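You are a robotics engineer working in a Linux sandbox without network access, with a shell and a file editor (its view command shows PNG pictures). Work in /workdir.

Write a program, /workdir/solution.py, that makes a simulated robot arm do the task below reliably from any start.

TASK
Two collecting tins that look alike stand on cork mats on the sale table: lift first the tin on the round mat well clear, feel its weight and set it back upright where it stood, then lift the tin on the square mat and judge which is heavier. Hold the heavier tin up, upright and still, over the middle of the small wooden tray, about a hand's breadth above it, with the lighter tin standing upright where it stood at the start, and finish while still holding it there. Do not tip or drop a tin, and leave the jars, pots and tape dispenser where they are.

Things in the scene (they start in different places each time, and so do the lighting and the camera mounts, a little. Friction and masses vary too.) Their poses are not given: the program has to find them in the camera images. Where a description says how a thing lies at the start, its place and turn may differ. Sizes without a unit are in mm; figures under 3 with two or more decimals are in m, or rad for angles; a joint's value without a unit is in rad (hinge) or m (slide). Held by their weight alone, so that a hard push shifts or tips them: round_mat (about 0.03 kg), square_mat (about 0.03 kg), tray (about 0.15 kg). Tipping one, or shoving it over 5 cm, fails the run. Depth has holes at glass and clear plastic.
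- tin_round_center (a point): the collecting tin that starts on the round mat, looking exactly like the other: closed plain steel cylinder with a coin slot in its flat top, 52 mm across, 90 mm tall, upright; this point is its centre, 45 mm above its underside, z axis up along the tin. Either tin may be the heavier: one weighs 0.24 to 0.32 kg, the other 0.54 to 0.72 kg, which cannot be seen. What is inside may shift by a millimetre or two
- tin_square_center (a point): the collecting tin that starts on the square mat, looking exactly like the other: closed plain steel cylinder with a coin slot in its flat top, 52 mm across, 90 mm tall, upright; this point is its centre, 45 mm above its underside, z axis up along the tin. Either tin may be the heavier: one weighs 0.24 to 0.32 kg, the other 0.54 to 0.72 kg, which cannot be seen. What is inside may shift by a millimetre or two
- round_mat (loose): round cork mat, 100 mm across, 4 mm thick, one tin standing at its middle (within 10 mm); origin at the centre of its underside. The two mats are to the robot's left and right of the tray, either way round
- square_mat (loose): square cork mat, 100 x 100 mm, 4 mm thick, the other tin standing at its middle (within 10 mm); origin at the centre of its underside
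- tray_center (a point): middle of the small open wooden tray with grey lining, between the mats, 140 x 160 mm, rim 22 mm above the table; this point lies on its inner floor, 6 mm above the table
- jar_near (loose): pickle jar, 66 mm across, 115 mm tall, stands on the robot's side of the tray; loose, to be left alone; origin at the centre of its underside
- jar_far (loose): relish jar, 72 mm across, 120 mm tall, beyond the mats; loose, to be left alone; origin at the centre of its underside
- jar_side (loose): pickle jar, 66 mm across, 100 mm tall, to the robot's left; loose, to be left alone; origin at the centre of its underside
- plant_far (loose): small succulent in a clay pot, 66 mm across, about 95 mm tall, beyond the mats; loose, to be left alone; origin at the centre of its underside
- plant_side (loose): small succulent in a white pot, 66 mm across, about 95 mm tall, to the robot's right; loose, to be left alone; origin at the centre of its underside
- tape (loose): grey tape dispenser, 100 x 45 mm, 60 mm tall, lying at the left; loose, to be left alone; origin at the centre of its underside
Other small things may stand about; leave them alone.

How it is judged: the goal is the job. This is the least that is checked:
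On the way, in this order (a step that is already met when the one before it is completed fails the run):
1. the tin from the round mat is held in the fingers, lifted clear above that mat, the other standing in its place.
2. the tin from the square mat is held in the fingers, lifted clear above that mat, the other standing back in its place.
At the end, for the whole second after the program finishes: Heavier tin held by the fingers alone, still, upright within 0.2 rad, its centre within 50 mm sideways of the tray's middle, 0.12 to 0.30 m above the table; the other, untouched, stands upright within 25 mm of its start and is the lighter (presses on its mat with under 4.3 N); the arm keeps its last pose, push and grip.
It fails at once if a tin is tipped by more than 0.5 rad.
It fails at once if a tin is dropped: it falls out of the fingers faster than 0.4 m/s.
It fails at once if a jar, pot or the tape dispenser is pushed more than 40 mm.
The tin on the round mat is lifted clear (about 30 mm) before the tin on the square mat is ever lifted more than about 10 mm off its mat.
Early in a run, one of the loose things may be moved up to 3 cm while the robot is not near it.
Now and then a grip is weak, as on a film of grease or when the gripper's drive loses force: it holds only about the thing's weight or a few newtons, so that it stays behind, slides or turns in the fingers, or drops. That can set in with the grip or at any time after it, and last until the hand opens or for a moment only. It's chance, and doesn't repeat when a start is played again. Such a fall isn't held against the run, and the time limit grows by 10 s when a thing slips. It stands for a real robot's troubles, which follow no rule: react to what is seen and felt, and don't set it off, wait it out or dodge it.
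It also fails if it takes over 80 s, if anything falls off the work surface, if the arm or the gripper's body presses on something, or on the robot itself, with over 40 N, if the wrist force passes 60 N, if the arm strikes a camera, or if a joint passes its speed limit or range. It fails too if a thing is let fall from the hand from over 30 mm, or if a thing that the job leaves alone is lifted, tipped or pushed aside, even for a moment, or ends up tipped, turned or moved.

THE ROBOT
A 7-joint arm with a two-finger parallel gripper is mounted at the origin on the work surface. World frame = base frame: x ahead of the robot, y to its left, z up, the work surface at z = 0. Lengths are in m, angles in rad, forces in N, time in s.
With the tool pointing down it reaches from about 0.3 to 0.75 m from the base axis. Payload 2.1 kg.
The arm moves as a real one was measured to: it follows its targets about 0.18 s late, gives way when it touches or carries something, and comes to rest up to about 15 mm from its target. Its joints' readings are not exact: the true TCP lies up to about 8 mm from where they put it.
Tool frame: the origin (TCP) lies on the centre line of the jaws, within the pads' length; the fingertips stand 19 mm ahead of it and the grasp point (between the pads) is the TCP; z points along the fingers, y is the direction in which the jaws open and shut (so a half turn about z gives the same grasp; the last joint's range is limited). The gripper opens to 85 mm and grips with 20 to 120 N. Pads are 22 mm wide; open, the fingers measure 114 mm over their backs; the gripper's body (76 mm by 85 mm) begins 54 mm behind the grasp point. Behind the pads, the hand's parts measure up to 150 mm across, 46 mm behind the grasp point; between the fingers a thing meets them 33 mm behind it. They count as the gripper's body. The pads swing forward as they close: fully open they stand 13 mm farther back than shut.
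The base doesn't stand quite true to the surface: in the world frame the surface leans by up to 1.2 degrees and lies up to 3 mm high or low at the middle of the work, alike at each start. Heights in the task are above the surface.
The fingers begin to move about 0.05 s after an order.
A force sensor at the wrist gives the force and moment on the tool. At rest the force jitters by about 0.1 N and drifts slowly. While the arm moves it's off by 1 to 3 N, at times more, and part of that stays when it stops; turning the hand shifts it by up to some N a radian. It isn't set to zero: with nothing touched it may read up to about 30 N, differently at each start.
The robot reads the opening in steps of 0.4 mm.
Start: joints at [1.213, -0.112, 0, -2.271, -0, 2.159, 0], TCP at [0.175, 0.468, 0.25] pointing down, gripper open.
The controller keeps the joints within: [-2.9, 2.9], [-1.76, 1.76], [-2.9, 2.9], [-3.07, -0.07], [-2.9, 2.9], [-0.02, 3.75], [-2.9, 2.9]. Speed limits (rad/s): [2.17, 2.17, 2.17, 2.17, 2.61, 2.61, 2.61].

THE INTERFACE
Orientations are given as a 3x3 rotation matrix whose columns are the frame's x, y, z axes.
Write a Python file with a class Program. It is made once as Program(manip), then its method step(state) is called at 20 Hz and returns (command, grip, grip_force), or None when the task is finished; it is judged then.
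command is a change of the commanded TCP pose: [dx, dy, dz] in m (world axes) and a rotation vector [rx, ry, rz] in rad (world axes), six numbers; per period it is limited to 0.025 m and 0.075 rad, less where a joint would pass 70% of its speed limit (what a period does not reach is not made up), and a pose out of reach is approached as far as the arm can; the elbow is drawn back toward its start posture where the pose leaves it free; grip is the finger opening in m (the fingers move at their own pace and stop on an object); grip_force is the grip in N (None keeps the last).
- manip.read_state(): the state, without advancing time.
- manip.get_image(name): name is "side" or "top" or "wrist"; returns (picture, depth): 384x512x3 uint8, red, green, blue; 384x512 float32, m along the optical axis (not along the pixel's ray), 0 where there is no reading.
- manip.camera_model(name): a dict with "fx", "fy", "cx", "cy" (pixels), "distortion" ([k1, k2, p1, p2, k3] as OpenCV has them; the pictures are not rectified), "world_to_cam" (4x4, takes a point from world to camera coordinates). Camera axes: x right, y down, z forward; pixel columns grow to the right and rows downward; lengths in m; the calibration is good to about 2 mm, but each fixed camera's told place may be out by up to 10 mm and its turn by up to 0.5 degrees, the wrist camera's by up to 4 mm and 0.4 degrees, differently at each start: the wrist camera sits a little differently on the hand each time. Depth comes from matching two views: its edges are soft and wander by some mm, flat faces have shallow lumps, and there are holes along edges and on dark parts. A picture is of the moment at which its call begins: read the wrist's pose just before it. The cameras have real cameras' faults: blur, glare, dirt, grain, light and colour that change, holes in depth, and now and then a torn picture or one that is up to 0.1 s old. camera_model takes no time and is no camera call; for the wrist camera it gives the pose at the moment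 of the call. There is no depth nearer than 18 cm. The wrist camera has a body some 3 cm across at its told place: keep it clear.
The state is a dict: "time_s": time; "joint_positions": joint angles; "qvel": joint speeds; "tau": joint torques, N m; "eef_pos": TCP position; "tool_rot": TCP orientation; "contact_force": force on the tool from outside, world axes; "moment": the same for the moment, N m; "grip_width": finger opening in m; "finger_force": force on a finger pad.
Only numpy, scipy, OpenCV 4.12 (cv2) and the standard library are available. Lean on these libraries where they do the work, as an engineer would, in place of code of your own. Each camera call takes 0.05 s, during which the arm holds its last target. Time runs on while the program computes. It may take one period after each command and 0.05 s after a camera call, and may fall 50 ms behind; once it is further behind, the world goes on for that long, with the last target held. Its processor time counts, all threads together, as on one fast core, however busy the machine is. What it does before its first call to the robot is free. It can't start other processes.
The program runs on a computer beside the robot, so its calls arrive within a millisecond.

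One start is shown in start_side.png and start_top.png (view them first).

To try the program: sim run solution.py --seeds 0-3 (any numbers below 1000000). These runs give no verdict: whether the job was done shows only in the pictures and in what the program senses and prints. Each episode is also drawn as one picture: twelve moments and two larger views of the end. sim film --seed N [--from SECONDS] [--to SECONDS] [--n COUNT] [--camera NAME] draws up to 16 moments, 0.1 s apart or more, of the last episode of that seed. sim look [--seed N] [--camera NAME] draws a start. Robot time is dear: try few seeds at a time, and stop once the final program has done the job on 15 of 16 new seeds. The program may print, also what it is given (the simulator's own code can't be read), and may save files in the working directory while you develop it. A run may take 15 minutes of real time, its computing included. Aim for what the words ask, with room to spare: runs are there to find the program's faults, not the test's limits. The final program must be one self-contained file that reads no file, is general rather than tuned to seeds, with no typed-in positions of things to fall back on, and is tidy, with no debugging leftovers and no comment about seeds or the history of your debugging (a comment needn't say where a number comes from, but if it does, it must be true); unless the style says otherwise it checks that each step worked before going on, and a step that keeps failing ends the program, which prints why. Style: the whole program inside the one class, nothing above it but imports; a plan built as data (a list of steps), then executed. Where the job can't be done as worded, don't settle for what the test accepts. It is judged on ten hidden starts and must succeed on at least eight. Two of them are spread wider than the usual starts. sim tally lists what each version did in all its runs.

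View /workdir/start_side.png

View /workdir/start_top.png

```bash
cd /workdir; ls -la; sim --help; sim run --help; nproc; python3 -c "import cv2,scipy,numpy;print(cv2.__version__,scipy.__version__,numpy.__version__)"
```

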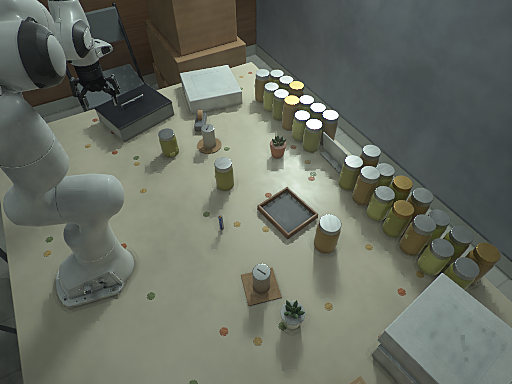

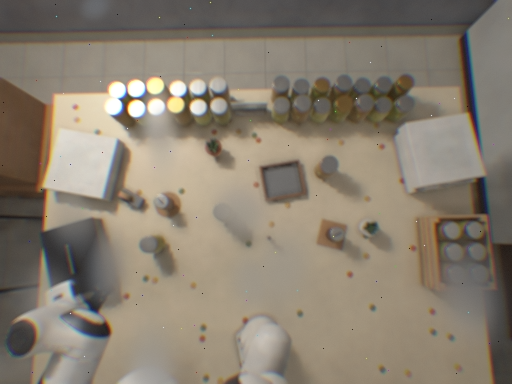

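```text
total 464
drwxr-xr-x  3 agent agent   4096 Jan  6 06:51 .
drwxr-xr-x 23 root  root    4096 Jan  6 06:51 ..
drwxr-xr-x  2 agent agent   4096 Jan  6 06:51 pics
-rw-r--r--  1 agent agent 234217 Jan  1  1970 start_side.png
-rw-r--r--  1 agent agent 222562 Jan  1  1970 start_top.png
usage: sim [-h] {run,look,film,tally} ...

positional arguments:
  {run,look,film,tally}

options:
  -h, --help            show this help message and exit
usage: sim run [-h] [--seeds SEEDS] [--film] program

positional arguments:
  program

options:
  -h, --help     show this help message and exit
  --seeds SEEDS
  --film
4
4.12.0 1.16.1 2.3.5
```

```bash
cd /workdir; mkdir -p dev data; cat > dev/probe.py <<'E'
import numpy as np, pickle, time, os
class Program:
    def __init__(s,m):
        s.m=m; d={}
        d['state']=m.read_state()
        for n in ['side','top','wrist']:
            d[n]=[(m.camera_model(n),)+tuple(m.get_image(n)) for _ in range(2)]
        i=len(os.listdir('/workdir/data'))
        pickle.dump(d,open('/workdir/data/p%d.pkl'%i,'wb'))
        if i==0:
            print(d['state'])
            for n in ['side','top','wrist']: print(d[n][0][0])
    def step(s,st): return None
E
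sim run dev/probe.py --seeds 0-5; ls data pics; sim look --help; sim film --help
```

```text
seed 0: ran (1.6 s)
  peaks (forces smoothed over 0.04 s; joint_speed as a share of its limit): {'wrist_N': 0.07, 'joint_speed': 0.0}
  printed:
    {'time_s': 0.0, 'joint_positions': array([ 1.21299404e+00, -1.12436921e-01, -1.14985667e-04, -2.26988914e+00,
           -6.86240172e-08,  2.15906988e+00,  1.10251192e-05]), 'qvel': array([-0.00097519, -0.00014979, -0.00070976,  0.00018869,  0.00063158,
            0.00108529,  0.00015016]), 'tau': array([  0.30343085, -26.17251576,   0.22454044,  22.12864415,
             0.57663983,   2.3667465 ,   0.15672244]), 'eef_pos': array([0.17530469, 0.46869942, 0.25113518]), 'tool_rot': array([[ 3.50333422e-01,  9.36624891e-01,  5.54671738e-04],
           [ 9.36623658e-01, -3.50333861e-01,  1.51964025e-03],
           [ 1.61765317e-03, -1.28620957e-05, -9.99998692e-01]]), 'contact_force': array([  9.66753062,  18.93810299, -31.74410172]), 'moment': array([ 0.46212781, -0.59091991, -0.21493313]), 'finger_force': 0.0, 'grip_width': 0.085278}
    {'fx': 347.74, 'fy': 347.74, 'cx': 256.54, 'cy': 192.328, 'distortion': array([0., 0., 0., 0., 0.]), 'world_to_cam': array([[ 0.85802343, -0.51351962,  0.00966382, -0.46438071],
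           [-0.37706643, -0.64258064, -0.66701651,  0.21881591],
           [ 0.34873585,  0.5686719 , -0.74498026,  1.0312179 ],
           [ 0.        ,  0.        ,  0.        ,  1.        ]])}
    {'fx': 313.32, 'fy': 312.92800000000005, 'cx': 261.556, 'cy': 193.364, 'distortion': array([-0.05285,  0.06207,  0.00023,  0.00036, -0.02104]), 'world_to_cam': array([[-0.01013008, -0.99991979, -0.00760181, -0.02254973],
           [-0.99019478,  0.01109022, -0.13925269,  0.53177519],
           [ 0.13932583,  0.00611663, -0.9902277 ,  1.12948615],
           [ 0.        ,  0.        ,  0.        ,  1.        ]])}
    {'fx': 314.072, 'fy': 313.608, 'cx': 260.036, 'cy': 191.148, 'distortion': array([-0.05141,  0.06352,  0.00013,  0.00172, -0.0223 ]), 'world_to_cam': array([[-9.36896112e-01,  3.49607649e-01, -4.07952679e-04,
            -5.18647907e-04],
           [ 3.37398808e-01,  9.04482698e-01,  2.60908209e-01,
            -5.17555708e-01],
           [ 9.15844917e-02,  2.44306244e-01, -9.65363527e-01,
             2.48712293e-01],
           [ 0.00000000e+00,  0.00000000e+00,  0.00000000e+00,
             1.00000000e+00]])}
seed 1: ran (1.6 s)
  peaks (forces smoothed over 0.04 s; joint_speed as a share of its limit): {'wrist_N': 0.07, 'joint_speed': 0.0}
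seed 2: ran (1.6 s)
  peaks (forces smoothed over 0.04 s; joint_speed as a share of its limit): {'wrist_N': 0.07, 'joint_speed': 0.0}
seed 3: ran (1.6 s)
  peaks (forces smoothed over 0.04 s; joint_speed as a share of its limit): {'wrist_N': 0.07, 'joint_speed': 0.0}
seed 4: ran (1.6 s)
  peaks (forces smoothed over 0.04 s; joint_speed as a share of its limit): {'wrist_N': 0.07, 'joint_speed': 0.0}
seed 5: ran (1.6 s)
  peaks (forces smoothed over 0.04 s; joint_speed as a share of its limit): {'wrist_N': 0.07, 'joint_speed': 0.0}
6 run
data:
p0.pkl
p1.pkl
p2.pkl
p3.pkl
p4.pkl
p5.pkl

pics:
usage: sim look [-h] [--seed SEED] [--camera CAMERA]

options:
  -h, --help       show this help message and exit
  --seed SEED
  --camera CAMERA
usage: sim film [-h] [--seed SEED] [--from START] [--to STOP] [--n N]
                [--camera CAMERA]

options:
  -h, --help       show this help message and exit
  --seed SEED
  --from START
  --to STOP
  --n N
  --camera CAMERA
```

```bash
cd /workdir; cat > dev/common.py <<'E'
import numpy as np, pickle, cv2
def cloud(cm,dep):
    h,w=dep.shape
    K=np.array([[cm['fx'],0,cm['cx']],[0,cm['fy'],cm['cy']],[0,0,1]])
    uv=np.stack(np.meshgrid(np.arange(w),np.arange(h)),-1).reshape(-1,1,2).astype(np.float32)
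    xy=cv2.undistortPoints(uv,K,cm['distortion']).reshape(h,w,2)
    P=np.dstack([xy*dep[...,None],dep]); T=np.linalg.inv(cm['world_to_cam'])
    return P@T[:3,:3].T+T[:3,3]
def ortho(cm,img,dep,res=0.002):
    P=cloud(cm,dep)[dep>0]; C=img[dep>0]
    o=np.argsort(P[:,2]);P=P[o];C=C[o]
    H,W=int(.7/res),int(1.2/res)
    r=((.9-P[:,0])/res).astype(int);c=((.6-P[:,1])/res).astype(int)
    k=(r>=0)&(r<H)&(c>=0)&(c<W)
    A=np.zeros((H,W,3),np.uint8);Z=np.zeros((H,W,3),np.uint8)
    col=cv2.applyColorMap(np.clip((P[:,2]+.02)/.16*255,0,255).astype(np.uint8)[:,None],cv2.COLORMAP_TURBO)[:,0]
    for a in (0,1):
      for b in (0,1):
        A[np.minimum(r[k]+a,H-1),np.minimum(c[k]+b,W-1)]=C[k][:,::-1];Z[np.minimum(r[k]+a,H-1),np.minimum(c[k]+b,W-1)]=col[k]
    return A,Z
E
cat > dev/v.py <<'E'
from common import *
rows=[];o=[]
for i in range(6):
    d=pickle.load(open(f'data/p{i}.pkl','rb'))
    rows.append(np.hstack([d[n][0][1][...,::-1] for n in ['side','top','wrist']]))
    o.append(np.hstack([*ortho(*d['side'][0]),ortho(*d['top'][0])[1]]))
    print([np.linalg.inv(d[n][0][0]['world_to_cam'])[:3,3].round(3) for n in ['side','top','wrist']])
s=d['state'];T=np.eye(4);T[:3,:3]=s['tool_rot'];T[:3,3]=s['eef_pos'];print((np.linalg.inv(T)@np.linalg.inv(d['wrist'][0][0]['world_to_cam'])).round(3))
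cv2.imwrite('pics/a.png',np.vstack(rows[:3]));cv2.imwrite('pics/b.png',np.vstack(rows[3:]));cv2.imwrite('pics/c.png',np.vstack(o[:4]))
E
python3 dev/v.py
```

View /workdir/pics/a.png

View /workdir/pics/b.png

View /workdir/pics/c.png

```text
[array([ 0.121, -0.684,  0.919]), array([ 0.369, -0.035,  1.192]), array([0.151, 0.408, 0.375])]
[array([ 0.118, -0.664,  0.956]), array([ 0.361, -0.008,  1.22 ]), array([0.151, 0.408, 0.375])]
[array([ 0.121, -0.671,  0.934]), array([ 0.346, -0.023,  1.21 ]), array([0.151, 0.408, 0.375])]
[array([ 0.101, -0.657,  0.921]), array([ 0.374, -0.025,  1.22 ]), array([0.151, 0.408, 0.375])]
[array([ 0.102, -0.674,  0.941]), array([ 0.358, -0.013,  1.201]), array([0.151, 0.408, 0.375])]
[array([ 0.136, -0.699,  0.948]), array([ 0.348, -0.037,  1.212]), array([0.151, 0.408, 0.375])]
[[-0.001  0.966  0.259 -0.065]
 [-1.    -0.001  0.    -0.001]
 [ 0.    -0.259  0.966 -0.124]
 [ 0.     0.     0.     1.   ]]
```

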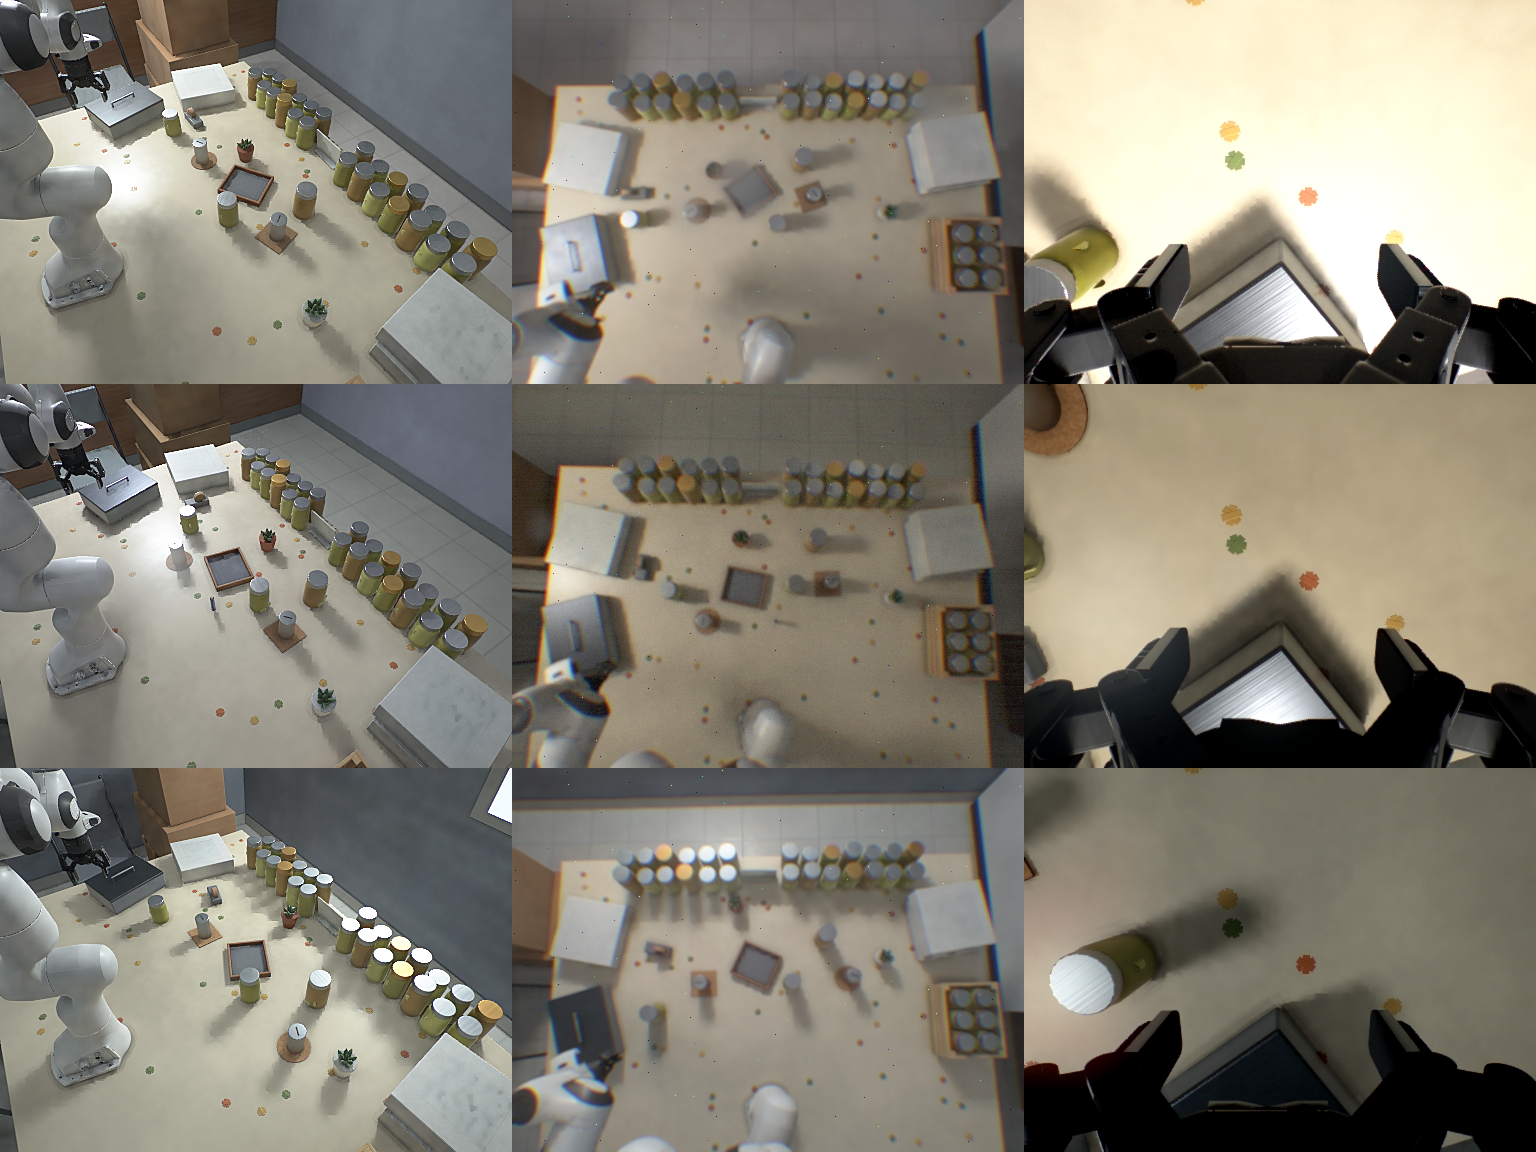

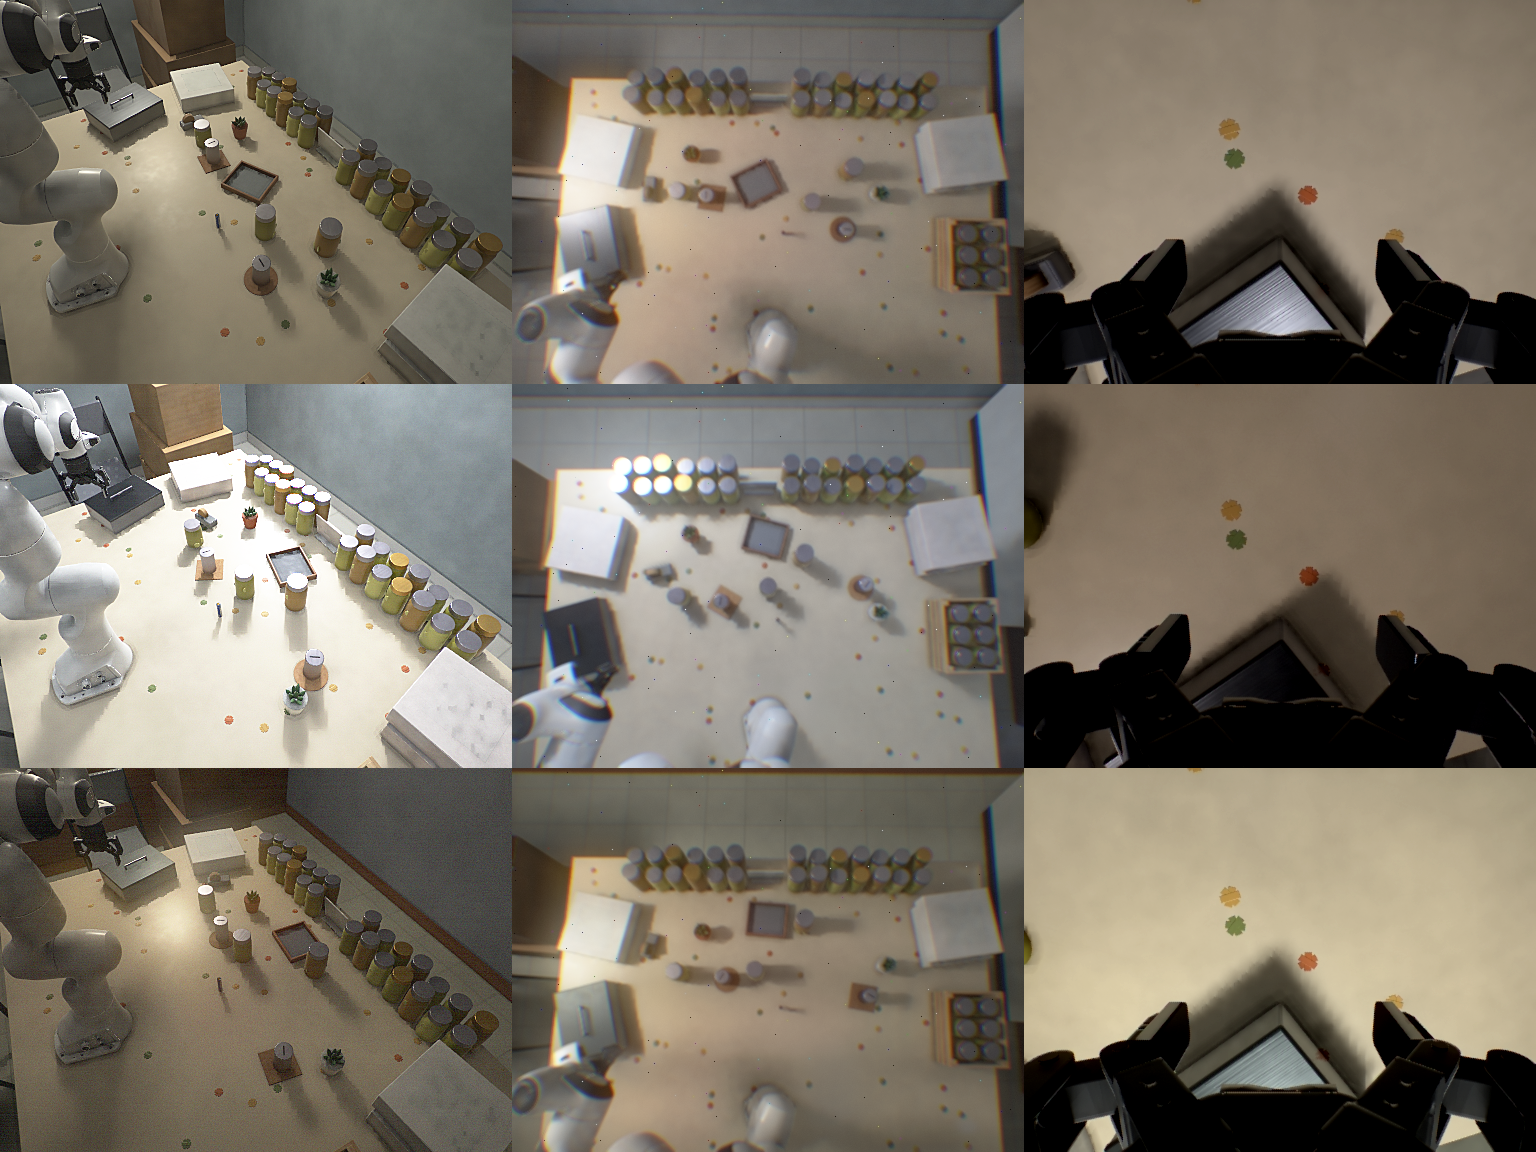

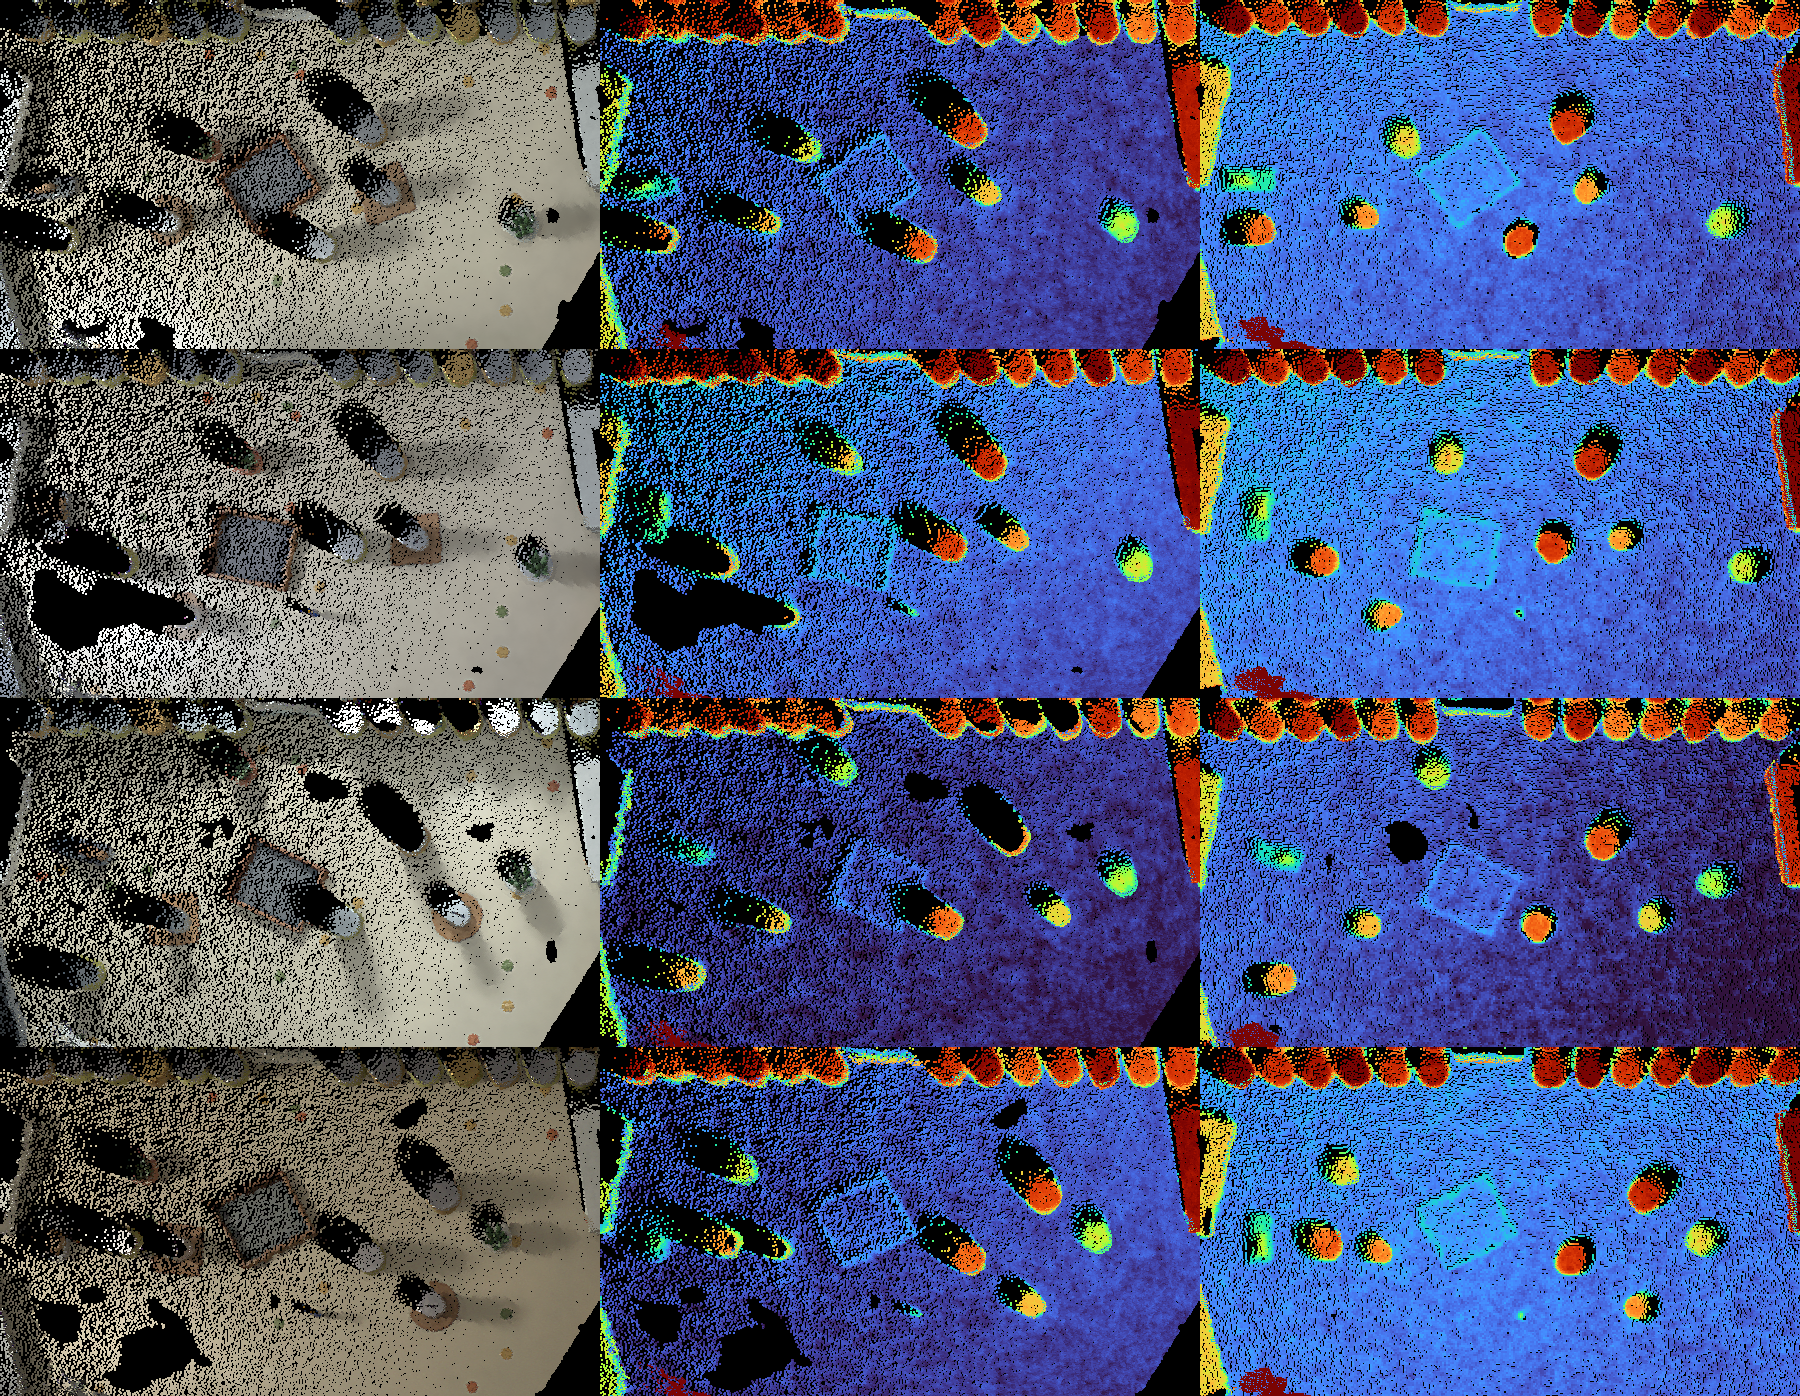

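```bash
cd /workdir; cat > dev/c.py <<'E'
from common import *
from scipy import ndimage
def plane(P):
    P=P[(P[:,0]>.2)&(P[:,0]<.8)&(abs(P[:,1])<.55)&(abs(P[:,2])<.05)][::7]
    A=np.c_[P[:,:2],np.ones(len(P))];k=np.ones(len(P),bool)
    for t in (.02,.01,.006,.004,.004):
        c=np.linalg.lstsq(A[k],P[k,2],rcond=None)[0];k=abs(A@c-P[:,2])<t
    return c
for i in range(6):
    d=pickle.load(open(f'data/p{i}.pkl','rb'))
    cm,img,dep=d['top'][0]
    P=cloud(cm,dep);c=plane(P[dep>0]);h=P[...,2]-P[...,:2]@c[:2]-c[2]
    cs,_,ds=d['side'][0]
    print(i,c.round(4),plane(cloud(cs,ds)[ds>0]).round(4))
    m=(dep>0)&(h>.06)&(P[...,0]>.25)&(P[...,0]<.8)&(abs(P[...,1])<.56)
    L,n=ndimage.label(m)
    for j in range(1,n+1):
        k=L==j
        if k.sum()<30: continue
        t=np.percentile(h[k],80);kk=k&(h>t-.012);q=P[kk]
        print('   ',k.sum(),kk.sum(),q[:,:2].mean(0).round(3),round(t,3),(4*np.sqrt(np.linalg.eigvalsh(np.cov(q[:,:2].T)))).round(3))
E
python3 dev/c.py
```

```text
0 [ 0.0131  0.0113 -0.0052] [ 0.0077  0.0139 -0.0088]
    333 131 [ 0.723 -0.554] 0.138 [0.014 0.119]
    115 111 [0.722 0.552] 0.073 [0.019 0.097]
    337 235 [ 0.648 -0.134] 0.12 [0.061 0.062]
    173 134 [0.618 0.188] 0.077 [0.046 0.054]
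    162 124 [ 0.518 -0.171] 0.096 [0.043 0.048]
    163 125 [0.467 0.266] 0.093 [0.042 0.047]
    171 131 [ 0.456 -0.443] 0.076 [0.044 0.051]
    286 201 [0.439 0.477] 0.1 [0.054 0.06 ]
    232 184 [ 0.418 -0.039] 0.115 [0.049 0.058]
    163 140 [0.257 0.486] 0.436 [0.018 0.061]
1 [ 0.0192  0.0105 -0.005 ] [ 0.0228  0.013  -0.0087]
    346 125 [ 0.727 -0.553] 0.136 [0.016 0.108]
    85 85 [0.718 0.554] 0.071 [0.015 0.102]
    313 214 [ 0.673 -0.181] 0.119 [0.059 0.064]
    148 142 [0.679 0.104] 0.074 [0.047 0.057]
    253 182 [ 0.505 -0.103] 0.116 [0.051 0.06 ]
    131 97 [ 0.519 -0.237] 0.093 [0.039 0.045]
    240 174 [0.477 0.353] 0.101 [0.052 0.055]
    139 125 [ 0.464 -0.482] 0.074 [0.044 0.054]
    169 136 [0.368 0.223] 0.093 [0.042 0.053]
    132 115 [0.256 0.486] 0.437 [0.016 0.054]
2 [ 0.0126  0.0171 -0.0148] [ 0.0125  0.0084 -0.017 ]
    659 295 [ 0.686 -0.549] 0.14 [0.025 0.216]
    144 129 [0.746 0.132] 0.074 [0.049 0.053]
    326 218 [ 0.61  -0.203] 0.122 [0.058 0.064]
    152 120 [ 0.529 -0.423] 0.077 [0.046 0.051]
    170 136 [ 0.459 -0.297] 0.094 [0.045 0.052]
    210 160 [ 0.442 -0.073] 0.117 [0.049 0.053]
    159 121 [0.446 0.262] 0.092 [0.044 0.048]
    268 190 [0.338 0.438] 0.099 [0.053 0.059]
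3 [ 0.0135  0.0037 -0.0007] [ 0.0169  0.0018 -0.0146]
    196 61 [ 0.741 -0.555] 0.133 [0.008 0.06 ]
    191 188 [0.696 0.549] 0.072 [0.027 0.136]
    134 126 [0.652 0.311] 0.073 [0.047 0.055]
    344 227 [ 0.604 -0.287] 0.12 [0.058 0.064]
    272 188 [0.508 0.343] 0.101 [0.056 0.059]
    154 138 [ 0.514 -0.398] 0.075 [0.047 0.054]
    151 115 [0.492 0.24 ] 0.092 [0.041 0.049]
    256 189 [ 0.476 -0.141] 0.116 [0.051 0.059]
    145 102 [ 0.38  -0.268] 0.094 [0.04  0.043]
    55 46 [0.254 0.474] 0.434 [0.01  0.039]
4 [ 0.0145  0.0095 -0.0098] [ 0.0173  0.0143 -0.0029]
    339 145 [ 0.714 -0.552] 0.138 [0.017 0.116]
    98 98 [0.728 0.548] 0.071 [0.028 0.064]
    147 120 [0.686 0.289] 0.078 [0.04  0.055]
    32 32 [0.662 0.553] 0.071 [0.01  0.045]
    313 221 [ 0.59  -0.133] 0.119 [0.059 0.062]
    229 168 [ 0.479 -0.002] 0.116 [0.05  0.053]
    171 132 [ 0.481 -0.356] 0.092 [0.043 0.052]
    266 194 [0.451 0.321] 0.101 [0.05  0.062]
    154 126 [0.432 0.166] 0.09 [0.044 0.048]
    153 140 [ 0.379 -0.408] 0.074 [0.046 0.054]
    88 78 [0.255 0.483] 0.434 [0.012 0.045]
5 [ 0.013   0.0099 -0.0157] [ 0.0122  0.0147 -0.0116]
    281 103 [ 0.719 -0.553] 0.137 [0.015 0.088]
    101 99 [0.713 0.552] 0.073 [0.018 0.104]
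    303 216 [ 0.674 -0.12 ] 0.119 [0.056 0.067]
    150 142 [0.637 0.266] 0.073 [0.05  0.056]
    135 120 [ 0.515 -0.432] 0.074 [0.047 0.051]
    227 172 [0.488 0.06 ] 0.116 [0.051 0.057]
    270 196 [0.48  0.353] 0.1 [0.057 0.06 ]
    148 108 [0.464 0.18 ] 0.095 [0.038 0.049]
    152 120 [ 0.399 -0.356] 0.091 [0.039 0.053]
    50 41 [0.253 0.483] 0.435 [0.008 0.038]
```

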